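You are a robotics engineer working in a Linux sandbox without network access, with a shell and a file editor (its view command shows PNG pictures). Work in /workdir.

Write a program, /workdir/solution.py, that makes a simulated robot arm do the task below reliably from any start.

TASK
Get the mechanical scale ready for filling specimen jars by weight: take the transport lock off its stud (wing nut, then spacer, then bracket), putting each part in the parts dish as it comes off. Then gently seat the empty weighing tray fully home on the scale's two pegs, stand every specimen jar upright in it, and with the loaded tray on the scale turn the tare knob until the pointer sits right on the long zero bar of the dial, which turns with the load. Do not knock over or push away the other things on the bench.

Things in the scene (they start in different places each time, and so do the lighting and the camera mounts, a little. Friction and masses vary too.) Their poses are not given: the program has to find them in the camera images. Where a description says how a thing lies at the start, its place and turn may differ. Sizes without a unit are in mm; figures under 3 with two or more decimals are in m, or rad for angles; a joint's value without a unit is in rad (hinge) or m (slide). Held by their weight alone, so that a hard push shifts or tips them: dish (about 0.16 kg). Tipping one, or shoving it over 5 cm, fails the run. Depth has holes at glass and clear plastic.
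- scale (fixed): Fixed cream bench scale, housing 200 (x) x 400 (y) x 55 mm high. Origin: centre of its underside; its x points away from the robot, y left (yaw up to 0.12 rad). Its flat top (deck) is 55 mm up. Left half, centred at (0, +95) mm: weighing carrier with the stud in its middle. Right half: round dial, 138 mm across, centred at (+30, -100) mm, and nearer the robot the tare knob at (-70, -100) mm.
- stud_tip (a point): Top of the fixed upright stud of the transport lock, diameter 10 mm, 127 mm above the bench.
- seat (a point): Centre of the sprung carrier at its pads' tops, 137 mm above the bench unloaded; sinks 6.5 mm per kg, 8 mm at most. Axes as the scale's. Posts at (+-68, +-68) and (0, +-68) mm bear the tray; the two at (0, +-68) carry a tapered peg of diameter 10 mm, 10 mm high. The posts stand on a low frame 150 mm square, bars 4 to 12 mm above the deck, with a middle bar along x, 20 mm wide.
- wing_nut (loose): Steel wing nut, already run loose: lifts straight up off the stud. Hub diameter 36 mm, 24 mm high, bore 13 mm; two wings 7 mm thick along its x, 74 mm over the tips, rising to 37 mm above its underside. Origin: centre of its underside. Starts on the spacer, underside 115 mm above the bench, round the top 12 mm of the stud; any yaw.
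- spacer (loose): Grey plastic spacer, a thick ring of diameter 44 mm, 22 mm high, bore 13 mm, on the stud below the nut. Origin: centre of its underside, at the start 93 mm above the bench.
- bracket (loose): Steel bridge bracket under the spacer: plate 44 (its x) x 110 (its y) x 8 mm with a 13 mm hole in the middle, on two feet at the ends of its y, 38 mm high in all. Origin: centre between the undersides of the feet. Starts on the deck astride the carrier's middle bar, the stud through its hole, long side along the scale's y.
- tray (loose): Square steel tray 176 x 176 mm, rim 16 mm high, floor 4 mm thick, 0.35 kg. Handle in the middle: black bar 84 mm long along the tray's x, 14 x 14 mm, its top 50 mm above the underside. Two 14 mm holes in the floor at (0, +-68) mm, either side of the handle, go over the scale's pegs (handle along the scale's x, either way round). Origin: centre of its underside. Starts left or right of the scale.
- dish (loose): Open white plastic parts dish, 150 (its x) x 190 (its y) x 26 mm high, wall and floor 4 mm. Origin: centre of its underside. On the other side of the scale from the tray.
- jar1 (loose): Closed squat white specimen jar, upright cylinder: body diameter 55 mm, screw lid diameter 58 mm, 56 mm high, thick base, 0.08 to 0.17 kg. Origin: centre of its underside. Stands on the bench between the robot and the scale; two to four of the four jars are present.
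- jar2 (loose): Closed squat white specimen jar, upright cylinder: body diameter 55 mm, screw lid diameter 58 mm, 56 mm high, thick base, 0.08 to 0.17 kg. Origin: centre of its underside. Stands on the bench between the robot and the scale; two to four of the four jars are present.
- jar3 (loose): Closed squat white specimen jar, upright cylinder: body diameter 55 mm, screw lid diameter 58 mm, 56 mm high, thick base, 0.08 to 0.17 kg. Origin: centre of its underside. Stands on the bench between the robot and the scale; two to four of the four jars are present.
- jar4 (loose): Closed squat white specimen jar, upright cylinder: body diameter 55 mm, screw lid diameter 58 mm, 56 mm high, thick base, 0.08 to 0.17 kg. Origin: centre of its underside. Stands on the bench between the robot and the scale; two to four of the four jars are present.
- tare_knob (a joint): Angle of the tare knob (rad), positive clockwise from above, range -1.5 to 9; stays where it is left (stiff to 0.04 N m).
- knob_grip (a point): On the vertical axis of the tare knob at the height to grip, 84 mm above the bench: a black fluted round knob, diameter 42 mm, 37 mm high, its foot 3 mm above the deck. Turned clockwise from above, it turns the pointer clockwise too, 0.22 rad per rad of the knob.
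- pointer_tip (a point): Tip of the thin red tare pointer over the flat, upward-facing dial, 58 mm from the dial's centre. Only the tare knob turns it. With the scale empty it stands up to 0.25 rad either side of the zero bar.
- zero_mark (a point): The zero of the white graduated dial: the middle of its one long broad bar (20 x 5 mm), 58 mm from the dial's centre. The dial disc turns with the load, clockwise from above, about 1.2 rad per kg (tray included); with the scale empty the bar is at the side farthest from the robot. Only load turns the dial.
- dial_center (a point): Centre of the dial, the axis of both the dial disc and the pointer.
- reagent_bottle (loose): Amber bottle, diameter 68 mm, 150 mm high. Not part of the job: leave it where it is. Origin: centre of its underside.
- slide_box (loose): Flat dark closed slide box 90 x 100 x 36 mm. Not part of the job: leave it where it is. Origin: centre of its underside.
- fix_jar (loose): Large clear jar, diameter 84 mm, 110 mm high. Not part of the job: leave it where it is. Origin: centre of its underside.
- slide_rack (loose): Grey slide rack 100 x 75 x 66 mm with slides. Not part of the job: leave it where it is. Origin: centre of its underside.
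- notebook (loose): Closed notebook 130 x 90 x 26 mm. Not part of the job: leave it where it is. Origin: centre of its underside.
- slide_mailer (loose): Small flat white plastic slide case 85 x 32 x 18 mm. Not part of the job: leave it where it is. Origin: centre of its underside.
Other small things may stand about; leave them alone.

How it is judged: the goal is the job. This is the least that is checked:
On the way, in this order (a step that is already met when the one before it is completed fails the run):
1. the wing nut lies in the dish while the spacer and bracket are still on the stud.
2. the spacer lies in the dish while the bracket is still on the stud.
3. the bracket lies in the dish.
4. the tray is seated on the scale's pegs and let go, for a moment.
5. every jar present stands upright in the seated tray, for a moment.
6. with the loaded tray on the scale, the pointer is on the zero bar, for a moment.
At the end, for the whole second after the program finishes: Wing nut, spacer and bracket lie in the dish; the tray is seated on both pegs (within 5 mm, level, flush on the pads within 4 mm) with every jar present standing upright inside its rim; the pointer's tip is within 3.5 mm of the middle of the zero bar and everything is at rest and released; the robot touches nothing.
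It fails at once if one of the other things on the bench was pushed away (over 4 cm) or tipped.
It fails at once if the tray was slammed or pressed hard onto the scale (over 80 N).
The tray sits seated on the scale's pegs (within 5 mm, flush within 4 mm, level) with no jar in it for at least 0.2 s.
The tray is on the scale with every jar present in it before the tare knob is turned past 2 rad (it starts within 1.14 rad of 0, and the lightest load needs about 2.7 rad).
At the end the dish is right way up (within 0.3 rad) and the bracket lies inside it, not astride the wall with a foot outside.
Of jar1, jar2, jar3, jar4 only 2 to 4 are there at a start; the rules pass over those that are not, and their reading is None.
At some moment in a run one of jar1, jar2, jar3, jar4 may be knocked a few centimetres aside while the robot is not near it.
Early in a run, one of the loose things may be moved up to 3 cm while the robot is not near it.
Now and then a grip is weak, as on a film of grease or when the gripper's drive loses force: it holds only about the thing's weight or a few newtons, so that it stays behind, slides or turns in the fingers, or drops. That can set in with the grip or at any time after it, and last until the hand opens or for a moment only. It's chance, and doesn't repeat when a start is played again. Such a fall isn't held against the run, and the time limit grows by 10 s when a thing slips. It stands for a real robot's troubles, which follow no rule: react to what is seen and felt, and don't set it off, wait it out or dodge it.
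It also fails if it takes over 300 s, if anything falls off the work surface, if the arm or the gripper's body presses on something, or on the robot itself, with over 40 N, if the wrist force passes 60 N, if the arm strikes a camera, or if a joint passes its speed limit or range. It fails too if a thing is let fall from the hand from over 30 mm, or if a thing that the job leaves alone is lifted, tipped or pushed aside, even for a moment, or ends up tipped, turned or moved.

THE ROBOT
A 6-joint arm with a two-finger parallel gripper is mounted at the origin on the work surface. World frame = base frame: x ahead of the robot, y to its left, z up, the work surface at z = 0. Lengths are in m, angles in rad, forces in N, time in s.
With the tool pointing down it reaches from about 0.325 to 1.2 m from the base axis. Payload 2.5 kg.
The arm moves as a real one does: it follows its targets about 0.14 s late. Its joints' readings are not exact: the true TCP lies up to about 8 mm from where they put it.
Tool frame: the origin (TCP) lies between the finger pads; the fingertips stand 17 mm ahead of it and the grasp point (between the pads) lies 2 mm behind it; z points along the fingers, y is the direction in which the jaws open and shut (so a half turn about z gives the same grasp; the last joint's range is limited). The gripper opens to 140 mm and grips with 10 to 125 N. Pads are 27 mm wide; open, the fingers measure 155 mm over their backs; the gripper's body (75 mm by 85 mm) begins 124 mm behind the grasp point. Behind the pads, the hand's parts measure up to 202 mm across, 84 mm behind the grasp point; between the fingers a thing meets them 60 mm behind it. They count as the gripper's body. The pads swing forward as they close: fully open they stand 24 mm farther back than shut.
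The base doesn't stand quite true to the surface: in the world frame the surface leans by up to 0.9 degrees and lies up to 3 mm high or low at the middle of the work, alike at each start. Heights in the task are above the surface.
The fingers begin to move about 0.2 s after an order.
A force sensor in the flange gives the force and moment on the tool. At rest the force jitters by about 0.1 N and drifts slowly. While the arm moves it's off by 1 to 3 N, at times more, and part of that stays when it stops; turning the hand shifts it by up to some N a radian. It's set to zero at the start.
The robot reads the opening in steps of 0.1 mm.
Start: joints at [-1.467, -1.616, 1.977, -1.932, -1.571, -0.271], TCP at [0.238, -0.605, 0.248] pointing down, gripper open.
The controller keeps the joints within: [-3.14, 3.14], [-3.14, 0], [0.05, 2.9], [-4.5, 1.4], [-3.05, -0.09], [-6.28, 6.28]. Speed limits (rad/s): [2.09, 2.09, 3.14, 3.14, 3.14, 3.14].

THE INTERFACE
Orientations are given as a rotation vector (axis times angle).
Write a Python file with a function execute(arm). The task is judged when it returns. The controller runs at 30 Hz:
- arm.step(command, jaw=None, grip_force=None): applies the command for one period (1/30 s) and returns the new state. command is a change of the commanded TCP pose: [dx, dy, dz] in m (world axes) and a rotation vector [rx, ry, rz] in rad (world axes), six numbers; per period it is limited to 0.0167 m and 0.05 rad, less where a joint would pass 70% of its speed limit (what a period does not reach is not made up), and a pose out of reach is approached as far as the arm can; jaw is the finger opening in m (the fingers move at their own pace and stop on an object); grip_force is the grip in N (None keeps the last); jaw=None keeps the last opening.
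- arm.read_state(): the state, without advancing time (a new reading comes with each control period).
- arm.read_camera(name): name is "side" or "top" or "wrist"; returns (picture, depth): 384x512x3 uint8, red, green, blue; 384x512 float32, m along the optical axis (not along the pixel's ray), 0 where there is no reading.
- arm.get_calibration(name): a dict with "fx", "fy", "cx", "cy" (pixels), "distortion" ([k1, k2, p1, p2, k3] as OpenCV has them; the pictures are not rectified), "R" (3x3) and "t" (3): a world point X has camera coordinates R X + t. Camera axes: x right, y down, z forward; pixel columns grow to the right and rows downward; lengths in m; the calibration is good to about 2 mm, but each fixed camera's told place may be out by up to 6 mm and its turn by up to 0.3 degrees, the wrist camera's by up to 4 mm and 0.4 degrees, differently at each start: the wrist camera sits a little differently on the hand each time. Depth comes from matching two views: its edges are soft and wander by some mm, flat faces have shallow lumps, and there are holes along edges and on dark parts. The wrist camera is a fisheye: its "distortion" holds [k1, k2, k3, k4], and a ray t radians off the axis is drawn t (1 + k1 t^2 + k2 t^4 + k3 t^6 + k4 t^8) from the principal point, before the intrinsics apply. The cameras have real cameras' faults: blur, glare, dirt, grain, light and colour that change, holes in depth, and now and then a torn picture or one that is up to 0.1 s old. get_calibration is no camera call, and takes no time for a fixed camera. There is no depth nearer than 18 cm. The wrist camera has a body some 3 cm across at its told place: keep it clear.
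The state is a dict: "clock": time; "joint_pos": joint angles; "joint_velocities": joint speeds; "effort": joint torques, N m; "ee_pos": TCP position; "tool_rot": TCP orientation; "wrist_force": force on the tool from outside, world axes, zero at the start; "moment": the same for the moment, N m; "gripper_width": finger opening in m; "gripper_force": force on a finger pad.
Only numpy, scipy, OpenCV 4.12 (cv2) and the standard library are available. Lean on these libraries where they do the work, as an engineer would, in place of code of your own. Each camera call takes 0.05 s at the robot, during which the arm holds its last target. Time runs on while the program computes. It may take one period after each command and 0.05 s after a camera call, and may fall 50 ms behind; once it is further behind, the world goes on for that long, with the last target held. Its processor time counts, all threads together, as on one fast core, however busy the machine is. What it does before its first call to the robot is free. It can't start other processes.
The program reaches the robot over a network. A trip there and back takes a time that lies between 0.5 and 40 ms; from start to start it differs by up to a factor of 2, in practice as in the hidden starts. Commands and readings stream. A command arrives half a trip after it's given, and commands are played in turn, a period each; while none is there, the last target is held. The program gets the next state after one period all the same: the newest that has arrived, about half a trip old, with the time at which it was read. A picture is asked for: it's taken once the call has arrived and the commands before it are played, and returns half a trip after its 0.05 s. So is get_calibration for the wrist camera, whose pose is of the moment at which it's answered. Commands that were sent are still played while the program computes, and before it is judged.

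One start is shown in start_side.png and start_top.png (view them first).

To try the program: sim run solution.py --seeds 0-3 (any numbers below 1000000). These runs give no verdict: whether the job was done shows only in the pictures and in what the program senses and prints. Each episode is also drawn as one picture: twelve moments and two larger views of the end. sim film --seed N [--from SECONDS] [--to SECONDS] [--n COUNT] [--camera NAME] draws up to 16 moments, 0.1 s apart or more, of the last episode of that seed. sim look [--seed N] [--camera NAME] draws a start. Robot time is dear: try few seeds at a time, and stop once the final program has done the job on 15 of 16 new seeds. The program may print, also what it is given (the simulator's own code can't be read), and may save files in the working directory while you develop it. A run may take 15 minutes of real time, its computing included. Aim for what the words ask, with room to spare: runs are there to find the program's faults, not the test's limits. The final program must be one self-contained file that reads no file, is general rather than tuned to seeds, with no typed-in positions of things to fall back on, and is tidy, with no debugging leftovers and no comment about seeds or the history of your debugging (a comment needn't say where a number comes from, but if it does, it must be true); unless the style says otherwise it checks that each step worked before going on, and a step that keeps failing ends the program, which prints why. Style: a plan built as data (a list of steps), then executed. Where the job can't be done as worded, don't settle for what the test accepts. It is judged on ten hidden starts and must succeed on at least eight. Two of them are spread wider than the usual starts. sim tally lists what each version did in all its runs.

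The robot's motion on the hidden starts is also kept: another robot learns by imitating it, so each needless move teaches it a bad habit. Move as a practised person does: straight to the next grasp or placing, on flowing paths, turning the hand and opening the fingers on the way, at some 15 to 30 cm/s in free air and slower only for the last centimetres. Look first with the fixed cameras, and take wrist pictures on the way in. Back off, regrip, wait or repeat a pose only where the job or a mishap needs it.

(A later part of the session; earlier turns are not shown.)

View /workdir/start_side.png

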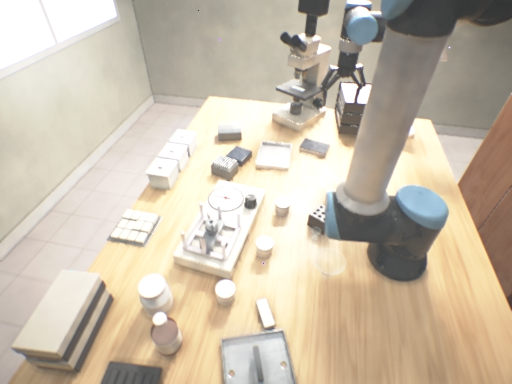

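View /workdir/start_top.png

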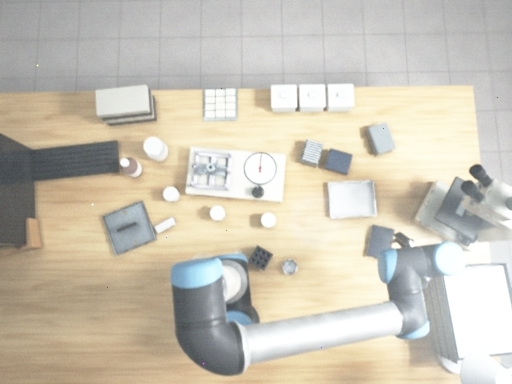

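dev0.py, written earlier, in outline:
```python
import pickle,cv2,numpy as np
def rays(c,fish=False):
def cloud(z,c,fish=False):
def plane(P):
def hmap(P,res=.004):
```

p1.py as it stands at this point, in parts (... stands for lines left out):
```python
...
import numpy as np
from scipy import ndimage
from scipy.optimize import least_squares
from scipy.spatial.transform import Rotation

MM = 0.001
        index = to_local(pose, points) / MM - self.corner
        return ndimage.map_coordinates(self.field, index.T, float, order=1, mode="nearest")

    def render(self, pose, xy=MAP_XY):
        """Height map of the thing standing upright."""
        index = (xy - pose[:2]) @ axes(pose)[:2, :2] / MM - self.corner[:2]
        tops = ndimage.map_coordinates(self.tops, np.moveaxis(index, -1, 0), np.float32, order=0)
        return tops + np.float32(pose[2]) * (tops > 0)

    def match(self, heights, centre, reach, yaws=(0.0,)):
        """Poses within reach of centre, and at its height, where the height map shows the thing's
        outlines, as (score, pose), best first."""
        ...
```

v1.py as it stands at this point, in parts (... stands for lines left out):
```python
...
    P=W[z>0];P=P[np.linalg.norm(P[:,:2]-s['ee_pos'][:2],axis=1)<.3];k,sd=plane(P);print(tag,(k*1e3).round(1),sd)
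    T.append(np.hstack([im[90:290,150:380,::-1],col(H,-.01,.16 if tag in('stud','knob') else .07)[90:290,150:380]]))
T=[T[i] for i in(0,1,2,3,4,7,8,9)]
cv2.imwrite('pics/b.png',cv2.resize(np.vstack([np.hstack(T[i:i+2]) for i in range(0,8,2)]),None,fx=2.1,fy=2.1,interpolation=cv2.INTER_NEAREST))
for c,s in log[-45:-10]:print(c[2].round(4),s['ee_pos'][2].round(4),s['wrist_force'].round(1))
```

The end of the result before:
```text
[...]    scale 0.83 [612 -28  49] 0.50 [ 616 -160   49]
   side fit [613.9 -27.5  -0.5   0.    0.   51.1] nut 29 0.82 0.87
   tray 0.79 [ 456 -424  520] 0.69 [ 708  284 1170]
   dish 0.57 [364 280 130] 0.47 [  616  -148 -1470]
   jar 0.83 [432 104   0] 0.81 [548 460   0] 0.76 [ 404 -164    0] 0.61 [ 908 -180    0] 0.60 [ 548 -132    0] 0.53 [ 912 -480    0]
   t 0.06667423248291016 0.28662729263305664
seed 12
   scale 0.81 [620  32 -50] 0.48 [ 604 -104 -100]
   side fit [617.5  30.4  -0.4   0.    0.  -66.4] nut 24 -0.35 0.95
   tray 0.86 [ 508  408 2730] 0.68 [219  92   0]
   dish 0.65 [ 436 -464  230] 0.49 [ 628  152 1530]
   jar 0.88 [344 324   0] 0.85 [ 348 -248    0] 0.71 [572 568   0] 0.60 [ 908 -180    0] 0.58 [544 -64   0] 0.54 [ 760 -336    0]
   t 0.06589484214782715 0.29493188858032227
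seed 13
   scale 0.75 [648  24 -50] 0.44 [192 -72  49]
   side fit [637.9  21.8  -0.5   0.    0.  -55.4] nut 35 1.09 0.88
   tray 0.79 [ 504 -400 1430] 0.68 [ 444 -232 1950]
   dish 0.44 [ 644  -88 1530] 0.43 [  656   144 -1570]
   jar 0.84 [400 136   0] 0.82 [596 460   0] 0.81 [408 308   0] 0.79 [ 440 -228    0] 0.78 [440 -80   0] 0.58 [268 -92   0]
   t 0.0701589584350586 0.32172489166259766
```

```bash
cd /workdir; python3 - <<'E'
t=open('p1.py').read()
t=t.replace("from scipy.spatial.transform","from scipy.spatial.distance import cdist\nfrom scipy.spatial.transform")
t=t.replace("def render(self, pose, xy=MAP_XY):","def render(self, pose, xy):")
t=t.replace('''    def match(self''','''    def stamp(self, heights, pose):
        """Add the thing to a height map."""
        window = tuple(slice(a, b + 1) for a, b in cell_of([pose - self.radius, pose + self.radius]))
        heights[window] = np.maximum(heights[window], self.render(pose, MAP_XY[window]))

    def match(self''')
open('p1.py','w').write(t)
E
cat > p2.py <<'E'


def wing_direction(points, seat):
    """Yaw of the wing nut on the stud, or None if its wings are not seen."""
    radius = gap(points, seat)
    wings = points[(radius > 0.022) & (radius < 0.042) & (np.abs(points[:, 2] - 0.144) < 0.014)] - seat[:3]
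    if len(wings) < 6:
        return None
    return np.angle(np.exp(2j * np.arctan2(wings[:, 1], wings[:, 0])).sum()) / 2


def read_dial(view, scale):
    """Bearings of the pointer and of the zero bar from the scale's x, or None if unreadable."""
    bearings = np.linspace(-np.pi, np.pi, 360, endpoint=False)

    def rings(centre, radii, every=1):
        turn = bearings[::every] + scale[5]
        return centre + np.multiply.outer(radii, np.c_[np.cos(turn), np.sin(turn), 0 * turn]) * MM

    def darkness(centre, radii):
        green = view.colours(rings(centre, radii))[..., 1]
        paper = ndimage.percentile_filter(green, 65, (1, 41), mode="wrap")
        return ndimage.gaussian_filter1d(1 - green / np.maximum(paper, 1), 1.5, mode="wrap")

    def peak(profile, around, spread):
        top = np.argmax(np.where(np.abs(wrap(bearings - around)) < spread, profile, -1))
        off = wrap(bearings - bearings[top])
        weights = np.maximum(profile - profile[top] / 2, 1e-9) * (np.abs(off) < 0.12)
        return bearings[top] + np.average(off, weights=weights), profile[top]

    # Centre on the dial's dark rim.
    centre = shifted(scale, DIAL)[:3]
    around_rim = rings(centre, np.arange(61, 81, 0.5), 5)
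    shade = ndimage.gaussian_filter1d(view.colours(around_rim)[..., 1], 2, axis=0)
    rim = around_rim[shade.argmin(axis=0), np.arange(shade.shape[1])]
    circle = least_squares(lambda c: gap(rim, c) - c[2], [*centre[:2], 0.07], loss="cauchy", f_scale=MM)
    centre[:2] = circle.x[:2]
    needle = darkness(centre + [0, 0, 0.004], np.arange(26, 45, 3.0)).mean(axis=0)
    pointer, pointer_contrast = peak(needle, -0.8, 1.3)
    # The bar is the only mark that is both long and broad; its outer end shows past the pointer.
    marks = darkness(centre, np.array([51, 54, 57, 61, 62.5, 64]))
    bar, _ = peak(np.minimum(marks[:3].mean(axis=0), marks[3:].mean(axis=0)), -0.7, 1.0)
    bar, bar_contrast = peak(marks[3 if abs(bar - pointer) < 0.2 else 0:].mean(axis=0), bar, 0.06)
    if np.mean(np.abs(circle.fun) < 0.002) < 0.6 or min(pointer_contrast, bar_contrast) < 0.1:
        return None
    return pointer, bar


# ---------------------------------------------------------------- motion

RATE = 30
FAST, DESCENT, NEAR, CREEP = 0.28, 0.16, 0.09, 0.025  # m/s
TURN_SPEED = 1.35  # rad/s
RAMP = 10  # periods to speed up or slow down
UP, YAW = np.eye(5)[2], np.eye(5)[3]


def stroke(change, speed, ramp=RAMP):
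    """A smooth straight move of the hand, as one change of pose per period."""
    time = max(np.linalg.norm(change[:3]) / speed, np.linalg.norm(change[3:]) / TURN_SPEED)
    profile = np.convolve(np.ones(int(time * RATE) + 1), np.hanning(ramp + 2)[1:-1])
    return np.outer(profile / profile.sum(), change)


class Robot:
    """Plays strokes from a queue. Strokes that overlap in time add up, which rounds the corners."""

    def __init__(self, arm):
        self.arm = arm
        self.state = arm.read_state()
        tool = Rotation.from_rotvec(self.state["tool_rot"]).as_matrix()
        self.target = np.r_[self.state["ee_pos"], np.arctan2(tool[1, 0], tool[0, 0]), 0]
        self.queue = np.zeros((0, 5))
        self.jaw = self.grip_force = self.held_width = None
        self.calibrations = {name: arm.get_calibration(name) for name in ("top", "side", "wrist")}
        self.lenses = {name: Lens(c) for name, c in self.calibrations.items()}
        wrist = self.calibrations["wrist"]
        self.mount_rotation = tool.T @ wrist["R"].T
        self.mount = tool.T @ (-wrist["R"].T @ wrist["t"] - self.state["ee_pos"])
        self.mount_errors = []

    @property
    def goal(self):
        return self.target + self.queue.sum(axis=0)

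    @property
    def opening(self):
        return self.state["gripper_width"]

    def add(self, changes, delay=0):
        end = delay + len(changes)
        self.queue = np.pad(self.queue, ((0, max(0, end - len(self.queue))), (0, 0)))
        self.queue[delay:end] += changes

    def then(self, change, speed):
        """Add a stroke that speeds up while the one before it slows down."""
        self.add(stroke(change, speed), max(0, len(self.queue) - RAMP + 1))

    def tick(self, nudge=(0, 0, 0)):
        change = self.queue[:1].sum(axis=0) + np.r_[nudge, 0, 0]
        self.queue = self.queue[1:]
        before = hand_rotation(*self.target[3:])
        self.target = self.target + change
        turn = (hand_rotation(*self.target[3:]) * before.inv()).as_rotvec()
        self.state = self.arm.step(np.r_[change[:3], turn], self.jaw, self.grip_force)
        if self.held_width is not None and self.opening < self.held_width - 0.007:
            self.held_width = None
            self.brake()
            raise Mishap("it slipped out of the fingers")

    def play(self, leave=0):
        while len(self.queue) > leave:
            self.tick()

    def brake(self):
        self.queue = self.queue[:RAMP] * np.linspace(1, 0, RAMP)[:len(self.queue), None]

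    def give_way(self, force):
        """A small sideways step along a force, if that is more than the sensor's wander."""
        size = np.linalg.norm(force[:2]) + 1e-9
        return np.r_[force[:2] / size * np.clip((size - 4) * 1.5e-5, 0, 2.5e-4), 0]

    def play_by_touch(self, limit, leave=0):
        """Play the queue, giving way sideways. Stop and return False if pushed up past the limit."""
        free = self.state["wrist_force"]
        while len(self.queue) > leave:
            force = self.state["wrist_force"] - free
            if force[2] > limit:
                self.queue = self.queue[:0]
                self.tick(np.clip(self.state["ee_pos"] - self.target[:3] + [0, 0, MM], -0.015, 0.015))
                return False
            self.tick(self.give_way(force))
        return True

    def arc(self, goal, lowest_z, straight):
        """Queue one flowing move up, over and down to the goal. It stays above lowest_z(path) and
        its last stretch, of the given length, is vertical."""
        start = self.goal
        across = stroke((goal - start) * (1 - UP), FAST)
        path = start + across.cumsum(axis=0)
        lowest = lowest_z(path)
        lowest[-1] = max(lowest[-1], goal[2] + straight)
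        top = max(start[2], lowest.max() + 0.004)
        self.add(stroke(UP * (top - start[2]), FAST))
        down = stroke(UP * (goal[2] - top), DESCENT)
        periods = np.arange(len(across))
        rising = np.maximum.accumulate(self.target[2] + self.queue[:, 2].cumsum())
        risen = np.searchsorted(rising, lowest)
        delay = max(0, (risen - periods).max())
        may_sink = np.searchsorted(-down[:, 2].cumsum(), top - lowest)
        self.add(across, delay)
        self.add(down, max(risen.max(), delay + (periods - may_sink).max()))

    def grip(self, width, force):
        """Close on a thing as the hand arrives, centring on it if it cannot move."""
        self.jaw, self.grip_force = max(width - 0.02, 0), force
        free = self.state["wrist_force"]
        openings = [self.opening]
        while len(openings) < 2 * RATE:
            self.tick(self.give_way(self.state["wrist_force"] - free))
            openings.append(self.opening)
            if len(openings) > 10 and openings[-3] - openings[-1] < 0.0003:
                break
        if abs(self.opening - width) > 0.012:
            raise Mishap(f"the fingers closed to {self.opening / MM:.0f} mm, not {width / MM:.0f} mm")
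        self.held_width = self.opening

    def release(self, play=0.014):
        self.held_width = None
        self.jaw = min(self.opening + play, 0.14)
        clear = self.jaw - 0.7 * play
        for _ in range(RATE):
            if self.opening > clear:
                break
            self.tick()

    def fixed_view(self, name):
        c = self.calibrations[name]
        return View(self.lenses[name], *self.arm.read_camera(name), c["R"].T, -c["R"].T @ c["t"],
                    MAP_XY.mean(axis=(0, 1)), 0.55)

    def wrist_view(self):
        """Take a wrist picture in passing; the view's `hand` is the hand's pose in it."""
        before = self.arm.read_state()
        picture, depth = self.arm.read_camera("wrist")
        after = self.state = self.arm.read_state()
        share = 1 - 0.05 / max(after["clock"] - before["clock"], 0.05)
        position = (1 - share) * before["ee_pos"] + share * after["ee_pos"]
        tool = Rotation.from_rotvec([before["tool_rot"], after["tool_rot"]]).mean([1 - share, share])
        if self.held_width is None and abs(before["gripper_width"] - self.jaw) < 0.0005:
            self.check_mount(depth)
        mount = self.mount - (np.median(self.mount_errors, axis=0) if self.mount_errors else 0)
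        view = View(self.lenses["wrist"], picture, depth, tool.as_matrix() @ self.mount_rotation,
                    position + tool.apply(mount), position, 0.35)
        view.hand = np.r_[position - [0, 0, view.bench_z(position)], self.target[3:]]
        x, y, z = ((view.points - view.hand[:3]) @ tool.as_matrix()).T
        on_finger = (np.abs(x) < 0.02) & (np.abs(np.abs(y) - self.opening / 2 - 0.008) < 0.011) & (z < 0.025)
        view.points = view.points[~on_finger]
        return view

    def check_mount(self, depth):
        """Measure how far the camera sits from its told place, by where it sees the finger pads."""
        points = self.lenses["wrist"].points(np.where(depth < 0.24, depth, 0))
        points = points @ self.mount_rotation.T + self.mount
        for side in (-1, 1):
            expected = upright(0, side * (self.opening + 0.0075) / 2, -0.06)
            seen, count = FINGER.fit(points[points[:, 2] < 0.005], expected, free=(0, 1))
            if count > 25 and gap(seen, expected) < 0.008:
                self.mount_errors.append((seen - expected)[:3])
E
cat > p3.py <<'E'


# ---------------------------------------------------------------- the job

# start: height of the underside on the stud; grip: height of the TCP above the underside;
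# width: between the pads; spot: where it goes in the dish.
Part = namedtuple("Part", "name shape start grip width spot")
LOCK = (Part("wing nut", NUT, 0.115, 0.023, 0.036, (-0.026, 0.040)),
        Part("spacer", SPACER, 0.093, 0.022, 0.044, (-0.023, -0.045)),
        Part("bracket", BRACKET, 0.055, 0.042, 0.044, (0.033, 0.0)))
JAR_GRIP, JAR_WIDTH, JAR_OPENING = 0.046, 0.058, 0.08
TRAY_GRIP = 0.043
SLOTS = np.array([[1, 1], [1, -1], [-1, 1], [-1, -1]]) * 0.046  # in the tray, far row first
ACROSS = -np.pi / 2  # hand yaw with the jaws along x and the camera to the right
HEADROOM = 0.022


def hand_clearance(heights, place, opening, yaws):
    """For each yaw, the sideways room between the open hand at a place and the things round it."""
    near = gap(MAP_XY, place) < 0.13
    offsets, tops = MAP_XY[near] - place[:2], heights[near] - place[2]
    x = np.abs(offsets @ [np.cos(yaws), np.sin(yaws)])
    y = np.abs(offsets @ [-np.sin(yaws), np.cos(yaws)])
    room = np.full(len(yaws), 0.1)
    for bottom, half_x, half_y in ((-fingertip_reach(opening), 0.014, opening / 2 + 0.008),
                                   (0.04, 0.02, opening / 2 + 0.033),
                                   (0.07, 0.02, max(opening / 2 + 0.04, 0.075)),
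                                   (0.115, 0.043, 0.043)):
        high = tops > bottom
        outside = np.maximum(x[high] - half_x, y[high] - half_y)
        room = np.minimum(room, outside.min(axis=0, initial=0.1))
    return room


class Job:
    """What is known of the bench, and the steps that act on it."""

    def __init__(self, arm):
        self.robot = Robot(arm)
        self.scale = self.tray = self.dish = self.clutter = self.dial = None
        self.nut_yaw = ACROSS
        self.scale_fits, self.bench_levels = [], []
        self.on_stud = list(LOCK)
        self.jars, self.loaded = [], []

    # ------------------------------------------------------------ looking

    @property
    def seat(self):
        return shifted(self.scale, SEAT)

    def overview(self, cameras=("top", "side")):
        """Views of the fixed cameras and their joint height map; the side camera's is cleaner."""
        views = [self.robot.fixed_view(name) for name in cameras]
        maps = np.array([height_map(view.points) for view in views])
        weights = np.isfinite(maps) * np.reshape([3 if name == "side" else 1 for name in cameras], (-1, 1, 1))
        return views, np.nansum(maps * weights, axis=0) / np.maximum(weights.sum(axis=0), 1)

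    def jars_on_bench(self, heights):
        jars = []
        for score, pose in JAR.match(heights, shifted(self.scale, [-0.2, 0, 0]), 0.5):
            distance = gap(MAP_XY, pose)
            if (score > 0.68 and to_local(self.scale, pose[:3])[0] < 0.05
                    and abs(np.median(heights[distance < 0.02]) - JAR.height) < 0.01
                    and np.percentile(heights[distance < 0.035], 92) < 0.08):
                jars.append(upright(*pose[:2]))
        return jars

    def survey(self):
        views, heights = self.overview(("top", "top", "side"))
        side = views[-1]
        middle = upright(*MAP_XY.mean(axis=(0, 1)))

        def best(name, candidates, least, plausible):
            for score, pose in candidates:
                if score > least and plausible(pose):
                    return pose
            raise Mishap(f"the {name} is not to be seen")

        def beside_scale(pose):
            x, y, _ = to_local(self.scale, pose[:3])
            flat = np.median(heights[gap(MAP_XY, pose) < 0.06]) < 0.014
            return np.sign(y) * (x < 0.08 and abs(y) > 0.15 and gap(pose, (0, 0)) > 0.33 and flat)

        scale = best("scale", SCALE.match(heights, middle, 0.3, np.linspace(-0.2, 0.2, 9)), 0.6, np.any)
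        self.scale = SCALE.fit(side.above(0.02), scale, free=(0, 1, 5), within=0.012)[0]
        half_turn = np.linspace(-np.pi / 2, np.pi / 2, 24, endpoint=False)
        self.tray = best("tray", TRAY.match(heights, middle, 0.62, half_turn), 0.6, beside_scale)
        low = np.where(cv2.dilate(heights, disc(0.008)) < 0.04, heights, 0)
        self.dish = best("dish", DISH.match(low, middle, 0.62, half_turn), 0.3,
                         lambda pose: beside_scale(pose) == -beside_scale(self.tray))
        self.jars = self.jars_on_bench(heights)[:len(SLOTS)]
        if len(self.jars) < 2:
            raise Mishap("fewer than two jars are to be seen")
        self.nut_yaw = wing_direction(side.points, self.seat) or ACROSS
        known = np.zeros(MAP_SIZE)
        for shape, pose in self.things():
            shape.stamp(known, pose)
        self.clutter = np.where(cv2.dilate(known, disc(0.012)) > 0, 0, ndimage.median_filter(heights, 3))

    def things(self):
        lock = [(part.shape, self.pose_on_stud(part)) for part in self.on_stud]
        jars = [(JAR, pose) for pose in self.jars + self.loaded]
        return [(SCALE, self.scale), (TRAY, self.tray), (DISH, self.dish)] + lock + jars

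    def pose_on_stud(self, part):
        return upright(*self.seat[:2], part.start, self.nut_yaw if part.shape is NUT else self.scale[5])

    def obstacles(self, without=None):
        heights = self.clutter.copy()
        for shape, pose in self.things():
            if pose is not without:
                shape.stamp(heights, pose)
        return heights

    def look(self, find, what, leave=RAMP - 1):
        """Take a wrist picture near the end of the queued move and return what find() makes of it.
        If that is None, let the hand come to rest and look again."""
        for remaining in (leave, 0, 0):
            self.robot.play(remaining)
            view = self.robot.wrist_view()
            found = find(view)
            if found is not None:
                self.bench_levels.append(view.bench_z(view.hand))
                return found
            self.robot.tick()
        raise Mishap(f"the wrist camera does not show {what}")

    def at(self, place, height, yaw, tilt=0.0):
        """Hand pose at a height above the bench. The bench's level is that of the last picture,
        bounded by the earlier ones because a picture can be stale."""
        levels = self.bench_levels or [0.0]
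        usual = np.median(levels)
        return np.array([*place[:2], height + np.clip(levels[-1], usual - 0.002, usual + 0.003), yaw, tilt])

    def find_scale(self, view):
        guess = self.scale
        if not self.scale_fits:
            guess = self.find(SCALE, view, guess, 0.03, [0])
            if guess is None:
                return None
        pose, count = SCALE.fit(view.above(0.008), guess)
        if count < 800 or gap(pose, guess) > 0.005:
            return None
        self.scale_fits.append(upright(*pose[:2], 0, pose[5]))
        self.scale = np.median(self.scale_fits, axis=0)
        return self.scale

    @staticmethod
    def find(shape, view, guess, reach, turns=(0,)):
        """Pose of an upright thing near a guess, or None."""
        points = view.points[view.points[:, 2] < guess[2] + shape.height + 0.01]
        found = shape.match(height_map(points), guess, reach, guess[5] + np.array(turns))
        least = 0.7 if shape is JAR else 0.4
        found = [(score - gap(pose, guess) * 2, pose) for score, pose in found if score > least]
        if not found:
            return None
        pose, count = shape.fit(points[points[:, 2] > guess[2] + 0.009], max(found, key=lambda f: f[0])[1])
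        return pose if count > 80 else None

    # ------------------------------------------------------------ handling

    def reach_over(self, place, top, yaw, opening):
        """Head for just above a thing's top, setting the fingers on the way."""
        self.travel(self.at(place, top + 0.04, yaw), opening / 2 + 0.02, 0.017)
        self.robot.jaw = opening

    def travel(self, goal, radius, hang, carried=None):
        """Queue a move on which a load of this radius, hanging so far below the TCP, clears all."""
        heights = cv2.dilate(self.obstacles(carried), disc(CELL))[::2, ::2]
        tall = heights > 0.02
        level = self.at(goal, hang + HEADROOM, 0)[2]

        def lowest_z(path):
            under = cdist(path[:, :2], MAP_XY[::2, ::2][tall]) < radius
            return (under * heights[tall]).max(axis=1) + level

        self.robot.arc(goal, lowest_z, straight=0.04)

    def lower(self, goal, speed=NEAR):
        """Queue the last stretch down, having lined up over the goal first."""
        robot = self.robot
        change = goal - robot.goal
        sideways = stroke(change * (1 - UP), DESCENT)
        far = gap(change, (0, 0)) > 0.006 or abs(change[3]) > 0.15
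        robot.add(sideways)
        robot.add(stroke(change * UP, speed), len(sideways) - RAMP // 2 if far else 0)

    def take(self, goal, width, force):
        self.lower(goal)
        if not self.robot.play_by_touch(8, leave=3):
            raise Mishap("the fingers met something on the way down")
        self.robot.grip(width, force)

    def lift(self, height):
        """Lift straight up, gently at first; the next move may begin before this one ends."""
        self.robot.then(UP * height, DESCENT)
        self.robot.play(RAMP - 1)

    def set_down(self, goal, slow=0.006, limit=5):
        """Lower what is held, the last of the way slowly; return how far short it was stopped."""
        self.lower(goal + UP * slow)
        self.robot.then(-UP * slow, CREEP)
        self.robot.play_by_touch(limit, leave=2)
        return self.robot.goal[2] - goal[2]

    def let_go(self, rise):
        self.robot.release()
        self.robot.then(UP * rise, FAST)

    # ------------------------------------------------------------ steps

    def stow(self, part):
        """Move one part of the lock to the dish."""
        robot = self.robot
        self.take_off_stud(part)
        hang = part.grip
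        spot = [*part.spot, FLOOR]
        yaw = nearest_turn(self.dish[5] + ACROSS, ACROSS)
        self.travel(self.at(shifted(self.dish, spot), hang + 0.055, yaw), part.shape.radius + 0.015, hang)
        self.dish = self.look(lambda view: self.find(DISH, view, self.dish, 0.05, (-0.12, 0, 0.12)), "the dish")
        self.dish[2] = 0
        place = shifted(self.dish, spot)
        self.set_down(self.at(place, FLOOR + hang + MM, nearest_turn(self.dish[5] + ACROSS, yaw)))
        self.let_go(0.09)

        def in_dish(view):
            points = view.above(0.012)
            return (gap(points[points[:, 2] < 0.06], place) < 0.025).sum() > 20 or None

        self.look(in_dish, f"the {part.name} in the dish", leave=6)

    def take_off_stud(self, part):
        robot = self.robot

        def yaw():
            along = self.nut_yaw if part.shape is NUT else self.scale[5] + ACROSS
            return nearest_turn(along, robot.goal[3] if part.shape is NUT else ACROSS)

        def find_part(view):
            if self.find_scale(view) is None:
                return None
            if part.shape is NUT:
                self.nut_yaw = wing_direction(view.points, self.seat) or self.nut_yaw
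            pose, count = part.shape.fit(view.above(part.start + part.grip - 0.012), self.pose_on_stud(part))
            return pose if count > 50 else None

        self.reach_over(self.seat, part.start + part.shape.height, yaw(), part.width + 0.026)
        self.look(find_part, f"the {part.name} on the stud", RAMP - 1 if self.bench_levels else 3)
        self.take(self.at(self.seat, part.start + part.grip, yaw()), part.width, 20)
        self.lift(0.135 - part.start)
        self.on_stud.remove(part)

    def seat_tray(self):
        robot = self.robot
        yaw = nearest_turn(self.tray[5], ACROSS)
        self.reach_over(self.tray, self.tray[2] + TRAY.height, yaw, 0.05)
        self.tray = self.look(lambda view: self.find(TRAY, view, self.tray, 0.05, (-0.12, 0, 0.12)), "the tray")
        yaw = nearest_turn(self.tray[5], yaw)
        self.take(self.at(self.tray, self.tray[2] + TRAY_GRIP, yaw), 0.014, 40)
        self.lift(0.05)
        seat = self.seat
        yaw = nearest_turn(seat[5], yaw)
        self.travel(self.at(seat, seat[2] + TRAY_GRIP + 0.025, yaw), TRAY.radius + 0.025, TRAY_GRIP, self.tray)

        def held_tray(view):
            expected = upright(*view.hand[:2], view.hand[2] - TRAY_GRIP, yaw)
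            pose, count = TRAY.fit(view.points, expected, free=range(6))
            return pose - upright(*view.hand[:4]) if count > 500 else None

        held = self.look(held_tray, "the tray in the hand")
        goal = self.at(seat - held, seat[2] - held[2] - 0.002, yaw - held[5])
        if self.set_down(goal, slow=0.014, limit=6) > 0.004:
            raise Mishap("the tray did not go over the pegs")
        self.let_go(0.07)
        robot.jaw = 0.06

        def seated_tray(view):
            pose, count = TRAY.fit(view.above(0.125), seat - [0, 0, 0.002, 0, 0, 0], free=range(6))
            home = gap(pose, seat) < 0.004 and pose[2] < seat[2] + MM and lean(pose) < 0.025
            return pose if count > 500 and home else None

        self.tray = self.look(seated_tray, "the tray flush on its pegs", leave=5)

    def load_jar(self):
        robot = self.robot
        jar = min(self.jars, key=lambda pose: gap(pose, self.seat))

        def roomiest(place, preferred):
            yaws = preferred + np.linspace(-np.pi / 2, np.pi / 2, 25)
            room = hand_clearance(self.obstacles(jar), np.r_[place[:2], JAR_GRIP], JAR_OPENING, yaws)
            return yaws[np.argmax(np.minimum(room, 0.014) - 0.004 * np.abs(yaws - preferred))]

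        place_yaw = self.scale[5] + ACROSS
        yaw = roomiest(jar, (robot.goal[3] + place_yaw) / 2)
        self.reach_over(jar, JAR.height, yaw, JAR_OPENING)
        jar[:2] = self.look(lambda view: self.find(JAR, view, jar, 0.08), "the jar")[:2]
        self.take(self.at(jar, JAR_GRIP, roomiest(jar, yaw)), JAR_WIDTH, 20)
        self.lift(0.03)
        seat = upright(*self.seat[:2], self.tray[2] + FLOOR, self.scale[5])
        slots = [shifted(seat, [*slot, 0]) for slot in SLOTS]
        place = next(slot for slot in slots if all(gap(slot, other) > 0.066 for other in self.loaded))
        self.travel(self.at(place, place[2] + JAR_GRIP + 0.03, place_yaw), 0.045, JAR_GRIP, jar)
        self.look(lambda view: True, "the tray")
        self.set_down(self.at(place, place[2] + JAR_GRIP, place_yaw))
        self.let_go(0.07)
        self.jars = [other for other in self.jars if other is not jar]

        def in_tray(view):
            self.dial = read_dial(view, self.scale)
            return self.find(JAR, view, place, 0.02)

        self.loaded.append(self.look(in_tray, "the jar upright in the tray", leave=5))
        self.tray[2] -= 0.0008

    def tare(self):
        robot = self.robot
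        pointer, bar = self.dial
        turn = (pointer - bar) / POINTER_GEAR
        knob = shifted(self.scale, KNOB)
        self.reach_over(knob, 0.095, self.scale[5] - 2 * np.pi + 0.2 + turn, 0.066)
        knob = self.look(lambda view: self.find(KNOB_BODY, view, upright(*knob[:2], 0.058), 0.015), "the knob")
        self.take(self.at(knob, KNOB[2], robot.goal[3]), 0.042, 15)
        for _ in range(3):
            robot.then(-YAW * turn, FAST)
            robot.play_by_touch(15)
            for _ in range(3):
                robot.tick()
            pointer, bar = self.dial = self.look(lambda view: read_dial(view, self.scale), "the dial")
            turn = (pointer - bar) / POINTER_GEAR
            if abs(pointer - bar) < 0.02:
                break
        self.let_go(0.07)
        self.look(lambda view: read_dial(view, self.scale), "the dial", 0)


def execute(arm):
    cv2.setNumThreads(1)
    job = Job(arm)
    job.survey()
    for part in LOCK:
        job.stow(part)
    job.seat_tray()
    while job.jars:
        job.load_jar()
    job.tare()
E
cat > rec.py <<'E'


# ======== development recorder
import pickle, traceback, time as _time
np.set_printoptions(precision=1, suppress=True, linewidth=200)
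_execute = execute
class _Rec:
    def __init__(s, arm): s.a=arm; s.log=[]; s.shots=[]; s.cal={}; s.notes=[]; s.views=[]
    def step(s, c, jaw=None, f=None):
        st=s.a.step(c,jaw,f); s.log.append((np.array(c),jaw,st)); return st
    def read_state(s): return s.a.read_state()
    def get_calibration(s,n): s.cal[n]=s.a.get_calibration(n); return s.cal[n]
    def read_camera(s,n):
        b=s.a.read_state(); r=s.a.read_camera(n); s.shots.append((n,r,b,s.a.read_state())); return r
def execute(arm):
    R=_Rec(arm)
    def note(*a): R.notes.append('%6.2f '%arm.read_state()['clock']+' '.join(map(str,a)))
    def fmt(r):
        try: return r if r is None or isinstance(r,(bool,np.bool_)) else np.array(r,float)*1e3
        except Exception: return r
    def trace(cls,name,f):
        o=getattr(cls,name)
        def w(self,*a,**k):
            n=len(R.log); r=o(self,*a,**k)
            F=max([np.linalg.norm(l[2]['wrist_force']) for l in R.log[n:]],default=0)
            note(name,f(self,a,r),'F%.1f'%F); return r
        setattr(cls,name,w)
    trace(Job,'look',lambda j,a,r:f'{a[1]} {fmt(r)} lvl {j.bench_levels[-1]*1e3:.1f}'+(f' seat {fmt(shifted(j.scale_fits[-1],SEAT)[[0,1,5]])} mount {fmt(j.robot.mount_errors[-1:])}' if 'stud' in a[1] else '')+(f' dial {fmt(j.dial)}' if 'upright' in a[1] else ''))
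    trace(Job,'survey',lambda j,a,r:f'seat {fmt(j.seat)} tray {fmt(j.tray)} dish {fmt(j.dish)} nut {j.nut_yaw:.2f} jars {[fmt(p[:2]).tolist() for p in j.jars]}')
    trace(Robot,'grip',lambda j,a,r:f'w {j.opening*1e3:.1f} gf {j.state["gripper_force"]:.0f} at {fmt(j.target)}')
    trace(Job,'lift',lambda j,a,r:'');trace(Job,'set_down',lambda j,a,r:f'short {fmt(r):.1f}');trace(Job,'let_go',lambda j,a,r:'')
    ow=Robot.wrist_view
    def wv(self):
        v=ow(self); R.views.append((len(R.shots)-1,v.rotation,v.origin,v.hand,R.job.scale.copy())); return v
    Robot.wrist_view=wv
    oi=Job.__init__
    def ini(self,a): R.job=self; oi(self,a)
    Job.__init__=ini
    Mishap.__init__=lambda s,m:(note('MISHAP',m),Exception.__init__(s,m))[1]
    if '_inject' in globals(): _inject(R,note)
    try: _execute(R); note('returned')
    except BaseException as e:
        note('EXC',traceback.format_exc()[-700:]); raise
    finally:
        name='/workdir/d/r%d.pkl'%int(abs(R.cal['top']['t'][0])*1e9%1e7)
        pickle.dump(dict(log=R.log,shots=R.shots,cal=R.cal,notes=R.notes,views=R.views),open(name,'wb')); print('REC',name)
E
cat > go.sh <<'E'
#!/bin/bash
# usage: go.sh seeds [q] ; INJ=file adds a test injection
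cd /workdir; cat p1.py p2.py p3.py > solution.py; cat solution.py rec.py $INJ > dev.py
sim run dev.py --seeds $1 > log
python3 - "$2" <<'P'
import re,os,pickle,sys
for blk in re.split(r'(?m)^(?=seed \d+:)',open('log').read()):
    m=re.match(r'seed (\d+):',blk);n=re.search(r'REC (\S+)',blk)
    print('\n'.join(l.replace('(forces smoothed over 0.04 s; joint_speed as a share of its limit)','') for l in blk.splitlines() if 'REC' not in l and 'printed:' not in l))
    if m and n:
        f=f'd/run{m[1]}.pkl';os.rename(n[1],f)
        for l in pickle.load(open(f,'rb'))['notes']:
            F=re.search(r'F([\d.]+)$',l)
            if sys.argv[1]!='q' or 'MISHAP' in l or 'EXC' in l or (F and float(F[1])>15):print('  ',l)
P
E
chmod +x go.sh; sed -i 's/^FINGER = /KNOB_BODY = Shape((0, 0, 0, 37, 42))\nFINGER = /' p1.py; time ./go.sh 2
```

```text

seed 2: ran (60.28 s, 0.54 s of it while the program computed)
  peaks : {'wrist_N': 10.65, 'joint_speed': 0.47}
seed 2 drawn, picture: /workdir/pics/film_17_2.png
1 run
     0.55 survey seat [ 631.5   83.9  137.     0.     0.  -101.4] tray [ 356. -292.    0.    0.    0. 1309.] dish [412.  460.    0.    0.    0.  130.9] nut -0.58 jars [[456.00000000000006, 8.000000000000007], [416.00000000000006, 232.0], [440.00000000000006, -156.0]] F0.0
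     4.11 look the wing nut on the stud [ 630.4   82.5  114.     0.     0.  -351.1] lvl 6.4 seat [629.8  82.1 -94.8] mount [[-2.3  0.2  0. ]] F3.7
     5.58 grip w 33.5 gf 20 at [ 629.7   82.1  144.4 -330.9    0. ] F17.9
     5.71 lift  F3.3
     8.10 look the dish [408.6 461.6  -0.2   0.    0.  196. ] lvl 7.3 F3.8
     9.10 set_down short 0.0 F2.2
     9.37 let_go  F1.1
     9.87 look the wing nut in the dish True lvl 8.9 F3.0
    12.12 look the spacer on the stud [629.7  82.1  92.3   0.    0.  -86.8] lvl 7.4 seat [630.7  82.2 -97.3] mount [[-2.3  0.   0. ]] F3.1
    13.19 grip w 41.7 gf 20 at [  630.2    82.2   122.4 -1666.8     0. ] F23.2
    13.46 lift  F3.3
    15.59 look the dish [409.6 461.    1.4   0.    0.  195.5] lvl 5.9 F3.4
    16.62 set_down short 0.0 F1.8
    16.89 let_go  F11.6
    17.38 look the spacer in the dish True lvl 6.7 F2.8
    19.32 look the bracket on the stud [ 630.3   82.6   54.5    0.     0.  -124.1] lvl 6.2 seat [630.4  81.9 -93.6] mount [[-2.2  0.3  0. ]] F4.5
    20.35 grip w 43.0 gf 20 at [  630.4    82.1   103.2 -1665.6     0. ] F16.7
    20.88 lift  F4.6
    23.21 look the dish [409.6 459.9   0.7   0.    0.  192.7] lvl 7.1 F3.7
    24.21 set_down short 0.0 F3.5
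    24.48 let_go  F1.7
    24.98 look the bracket in the dish True lvl 8.7 F3.1
    28.20 look the tray [ 348.9 -296.9   -0.6    0.     0.  1268.6] lvl 8.8 F3.3
    29.60 grip w 12.2 gf 40 at [  348.8  -296.8    51.2 -1873.      0. ] F20.6
    29.93 lift  F6.8
    32.37 look the tray in the hand [ -2.1   0.9 -43.8  -4.9 -15.8   3.7] lvl 7.0 F6.8
    33.33 set_down short 0.0 F5.7
    33.60 let_go  F3.5
    34.06 look the tray flush on its pegs [ 631.5   81.8  133.8   -0.4   -0.3 -100.3] lvl 7.8 F4.4
    35.33 look the jar [453.7   6.3  -0.6   0.    0.  143.5] lvl 6.5 F4.6
    36.52 grip w 56.9 gf 19 at [  453.7     6.3    52.5 -2452.9     0. ] F9.3
    36.73 lift  F9.5
    38.55 look the tray True lvl 7.3 F5.4
    39.32 set_down short -0.0 F2.5
    39.58 let_go  F1.4
    40.05 look the jar upright in the tray [679.8 123.7 137.1   0.    0.  -66.5] lvl 8.9 dial [ -95.4 -573.1] F2.9
    41.54 look the jar [416.5 230.6  -0.3   0.    0.   48.1] lvl 7.4 F3.9
    42.74 grip w 56.8 gf 20 at [  416.5   230.6    53.4 -1665.6     0. ] F9.2
    42.94 lift  F9.4
    44.71 look the tray True lvl 6.7 F4.5
    45.48 set_down short 4.2 F5.3
    45.74 let_go  F3.5
    46.20 look the jar upright in the tray [ 671.1   31.6  135.8    0.     0.  -103.5] lvl 7.8 dial [ -90.3 -726.8] F2.9
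    47.73 look the jar [ 436.3 -158.5   -0.4    0.     0.    21.1] lvl 6.9 F3.3
    48.90 grip w 56.9 gf 19 at [  436.3  -158.5    52.9 -1665.6     0. ] F9.1
    49.10 lift  F9.2
    50.86 look the tray True lvl 8.2 F5.5
    51.62 set_down short -0.0 F2.6
    51.89 let_go  F1.6
    52.36 look the jar upright in the tray [588.1 132.  135.2   0.    0.  -75.7] lvl 9.5 dial [ -96.  -874.9] F2.3
    53.68 look the knob [ 541.  -106.8   57.3    0.     0.   -61.6] lvl 8.0 F4.4
    54.88 grip w 40.8 gf 18 at [  541.   -106.8    92.  -2637.5     0. ] F5.7
    57.98 look the dial [-881.6 -868.4] lvl 7.1 F0.0
    58.25 let_go  F5.2
    58.88 look the dial [-882.8 -865.1] lvl 7.5 F4.0
    58.88 returned

real	1m37.192s
user	0m0.451s
sys	0m0.032s
```

View /workdir/pics/film_17_2.png

```bash
cd /workdir; cat > vw.py <<'E'
import sys,pickle,numpy as np,cv2
from dev0 import rays,col
d=pickle.load(open(f'd/run{sys.argv[1]}.pkl','rb'));T=[];Ry=rays(d['cal']['wrist'],1)
for t in map(float,sys.argv[2:]):
    i,R,o,hand,_=min(d['views'],key=lambda v:abs(d['shots'][v[0]][3]['clock']-t));im,z=d['shots'][i][1]
    H=np.where(z>0,((Ry*z[...,None])@R.T+o)[...,2],-1);zz=d['shots'][i][3]['ee_pos'][2]
    a=np.hstack([im[130:260,200:340,::-1],col(H,zz-.13,zz+.03)[130:260,200:340]]);a=cv2.resize(a,None,fx=2,fy=2,interpolation=cv2.INTER_NEAREST)
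    cv2.putText(a,'%.2f'%d['shots'][i][3]['clock'],(5,15),0,.5,(0,0,255));T.append(a)
while len(T)%3:T.append(T[0]*0)
cv2.imwrite('pics/b.png',np.vstack([np.hstack(T[i:i+3]) for i in range(0,len(T),3)]))
E
cat > lg.py <<'E'
import sys,pickle,numpy as np
np.set_printoptions(precision=1,suppress=True)
d=pickle.load(open(f'd/run{sys.argv[1]}.pkl','rb'));a=list(map(float,sys.argv[2:]))
for t0,t1 in zip(a[::2],a[1::2]):
  for c,j,s in d['log']:
    if t0<=s['clock']<=t1:print('%.2f'%s['clock'],c[[0,1,2,5]]*1e3,s['ee_pos']*1e3,s['wrist_force'],'%.1f %.0f'%(s['gripper_width']*1e3,s['gripper_force']))
  print()
E
python3 vw.py 2 4.11 8.1 9.87 15.59 23.21 24.98 32.37 34.06 44.71 52.36 53.68 57.98; python3 lg.py 2 4.9 5.65 16.55 16.95 45.2 45.6
```

View /workdir/pics/b.png

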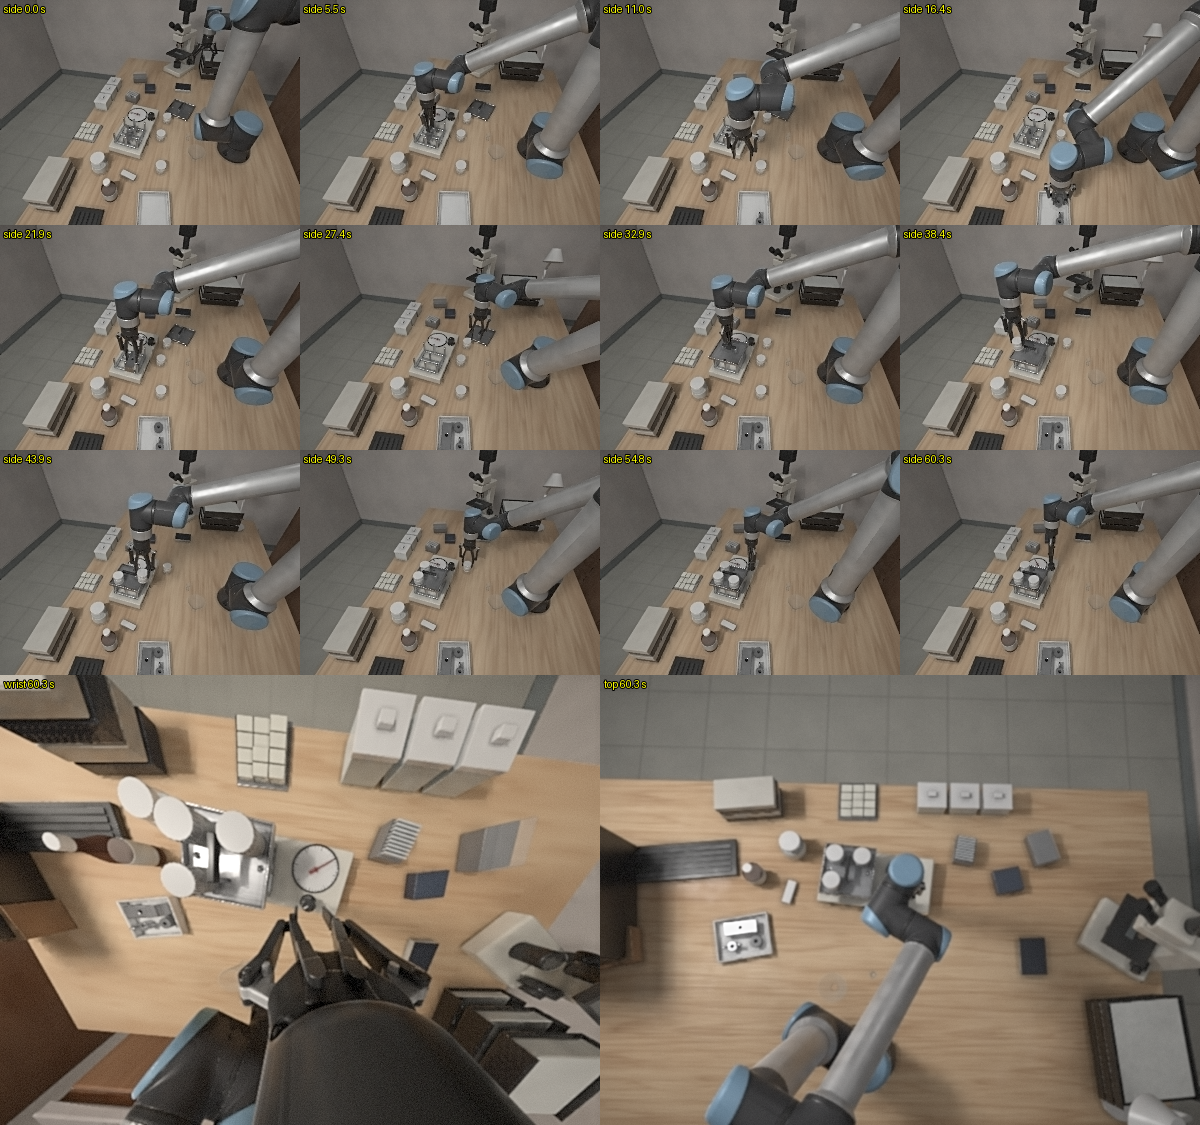

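```text
4.91 [ 0.  0. -3.  0.] [629.9  82.1 176. ] [-0.1  0.6 -0. ] 62.0 0
4.94 [ 0.  0. -3.  0.] [629.9  82.1 173.1] [0.2 0.7 0.3] 62.0 0
4.97 [ 0.  0. -3.  0.] [629.9  82.1 170.2] [-0.5  0.7 -0.6] 62.0 0
5.01 [ 0.   0.  -2.9  0. ] [629.8  82.1 167.2] [ 0.1  0.5 -0.7] 62.0 0
5.04 [ 0.   0.  -2.8  0. ] [629.8  82.1 164.3] [-1.2  0.9  0. ] 62.0 0
5.08 [ 0.   0.  -2.5  0. ] [629.8  82.1 161.3] [ 0.3  1.1 -0.2] 62.0 0
5.11 [ 0.  0. -2.  0.] [629.8  82.1 158.4] [ 0.4 -0.  -0.7] 62.0 0
5.14 [ 0.   0.  -1.5  0. ] [629.8  82.1 155.6] [-0.4  0.4  0.2] 62.0 0
5.17 [ 0.  0. -1.  0.] [629.7  82.1 153. ] [-0.   0.8 -0.5] 62.0 0
5.21 [ 0.   0.  -0.5  0. ] [629.7  82.1 150.8] [-0.2  0.5 -0.7] 62.0 0
5.24 [ 0.   0.  -0.2  0. ] [629.7  82.1 148.8] [-0.   1.2 -0.5] 62.0 0
5.28 [ 0.  0. -0.  0.] [629.6  82.1 147.4] [0.2 1.1 0. ] 62.0 0
5.31 [0. 0. 0. 0.] [629.6  82.1 146.3] [-0.1  1.6 -0.8] 62.0 0
5.34 [0. 0. 0. 0.] [629.6  82.1 145.6] [-0.2  1.1  0.1] 62.0 0
5.38 [0. 0. 0. 0.] [629.6  82.1 145.1] [-0.3  1.6  0.2] 62.0 0
5.41 [0. 0. 0. 0.] [629.7  82.1 144.8] [-0.3  1.6  0.5] 58.0 0
5.44 [0. 0. 0. 0.] [629.7  82.1 144.7] [-0.3  1.4  0.7] 50.0 0
5.47 [0. 0. 0. 0.] [629.7  82.1 144.6] [0.  1.1 0.5] 41.8 0
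5.51 [0. 0. 0. 0.] [629.7  82.1 144.5] [-5.  -3.9 16.7] 33.7 15
5.54 [-0. -0.  0.  0.] [630.   82.1 144.7] [-0.7  1.2 -0.1] 33.5 20
5.58 [0. 0. 0. 0.] [629.9  82.1 144.7] [-0.3  1.2  2.7] 33.5 20
5.61 [0.  0.  0.1 0. ] [629.9  82.1 144.7] [-0.2  1.2  2.8] 33.5 20
5.64 [0.  0.  0.3 0. ] [629.9  82.  144.7] [-0.1  1.5  2.9] 33.5 20

16.56 [ 0.   0.  -0.4  0. ] [395.7 412.3  35.9] [-0.  -0.8  0.1] 41.7 20
16.59 [ 0.   0.  -0.2  0. ] [395.7 412.4  35.2] [ 0.  -0.5  0.2] 41.7 20
16.62 [ 0.   0.  -0.1  0. ] [395.7 412.4  34.5] [-0.5  0.1 -0.4] 41.7 20
16.66 [ 0.   0.  -0.1  0. ] [395.7 412.4  34. ] [ 0.2 -0.2 -0.3] 41.7 20
16.69 [ 0.  0. -0.  0.] [395.7 412.4  33.6] [-0.2 -0.6 -0.3] 41.7 20
16.73 [0. 0. 0. 0.] [395.7 412.4  33.3] [-2.9 -3.6  9. ] 41.7 21
16.76 [0. 0. 0. 0.] [395.9 412.5  33.3] [-3.1 -2.6  9.9] 41.7 21
16.79 [0. 0. 0. 0.] [396.  412.5  33.3] [-2.8 -2.7 10.2] 41.7 21
16.82 [0. 0. 0. 0.] [396.  412.6  33.3] [-3.4 -2.6 10.8] 41.7 21
16.86 [0. 0. 0. 0.] [396.  412.6  33.3] [-0.4 -1.1  0.1] 45.7 0
16.89 [0. 0. 0. 0.] [395.9 412.5  33.1] [-0.5 -1.1  0.4] 53.4 0
16.93 [0.  0.  0.1 0. ] [395.8 412.4  33. ] [-0.5 -0.7  0.4] 55.4 0

45.21 [ 0.   0.  -1.4  0. ] [671.7  32.  203.4] [-1.6 -0.9 -0.9] 56.4 26
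45.24 [ 0.   0.  -1.1  0. ] [671.7  32.  201.1] [-1.7 -1.2 -1.2] 56.4 26
45.27 [ 0.   0.  -0.9  0. ] [671.7  32.  199. ] [-1.3 -0.9 -1.3] 56.4 26
45.31 [ 0.   0.  -0.8  0. ] [671.6  32.  197.3] [-0.8 -0.3 -1.6] 56.4 26
45.34 [ 0.   0.  -0.7  0. ] [671.7  32.  195.8] [-1.9 -0.2  2.5] 56.4 26
45.38 [ 0.   0.  -0.6  0. ] [671.7  32.  194.7] [-1.2 -0.2  1.4] 56.4 26
45.41 [ 0.   0.  -0.5  0. ] [671.8  32.  193.7] [-2.   0.3  3.2] 56.4 26
45.44 [ 0.   0.  -0.4  0. ] [671.9  31.9 192.9] [-1.9 -0.1  4.2] 56.4 26
45.48 [-0.  -0.   3.8  0. ] [671.9  31.9 192.2] [-2.6 -0.1  4.5] 56.4 26
45.51 [0. 0. 0. 0.] [671.9  31.9 191.8] [-1.2 -0.4  3.2] 56.4 26
45.54 [0. 0. 0. 0.] [671.9  31.9 192. ] [-0.5 -1.   2.8] 56.4 26
45.58 [0. 0. 0. 0.] [671.9  31.9 192.6] [-1.2 -0.7  2.8] 56.4 26
```

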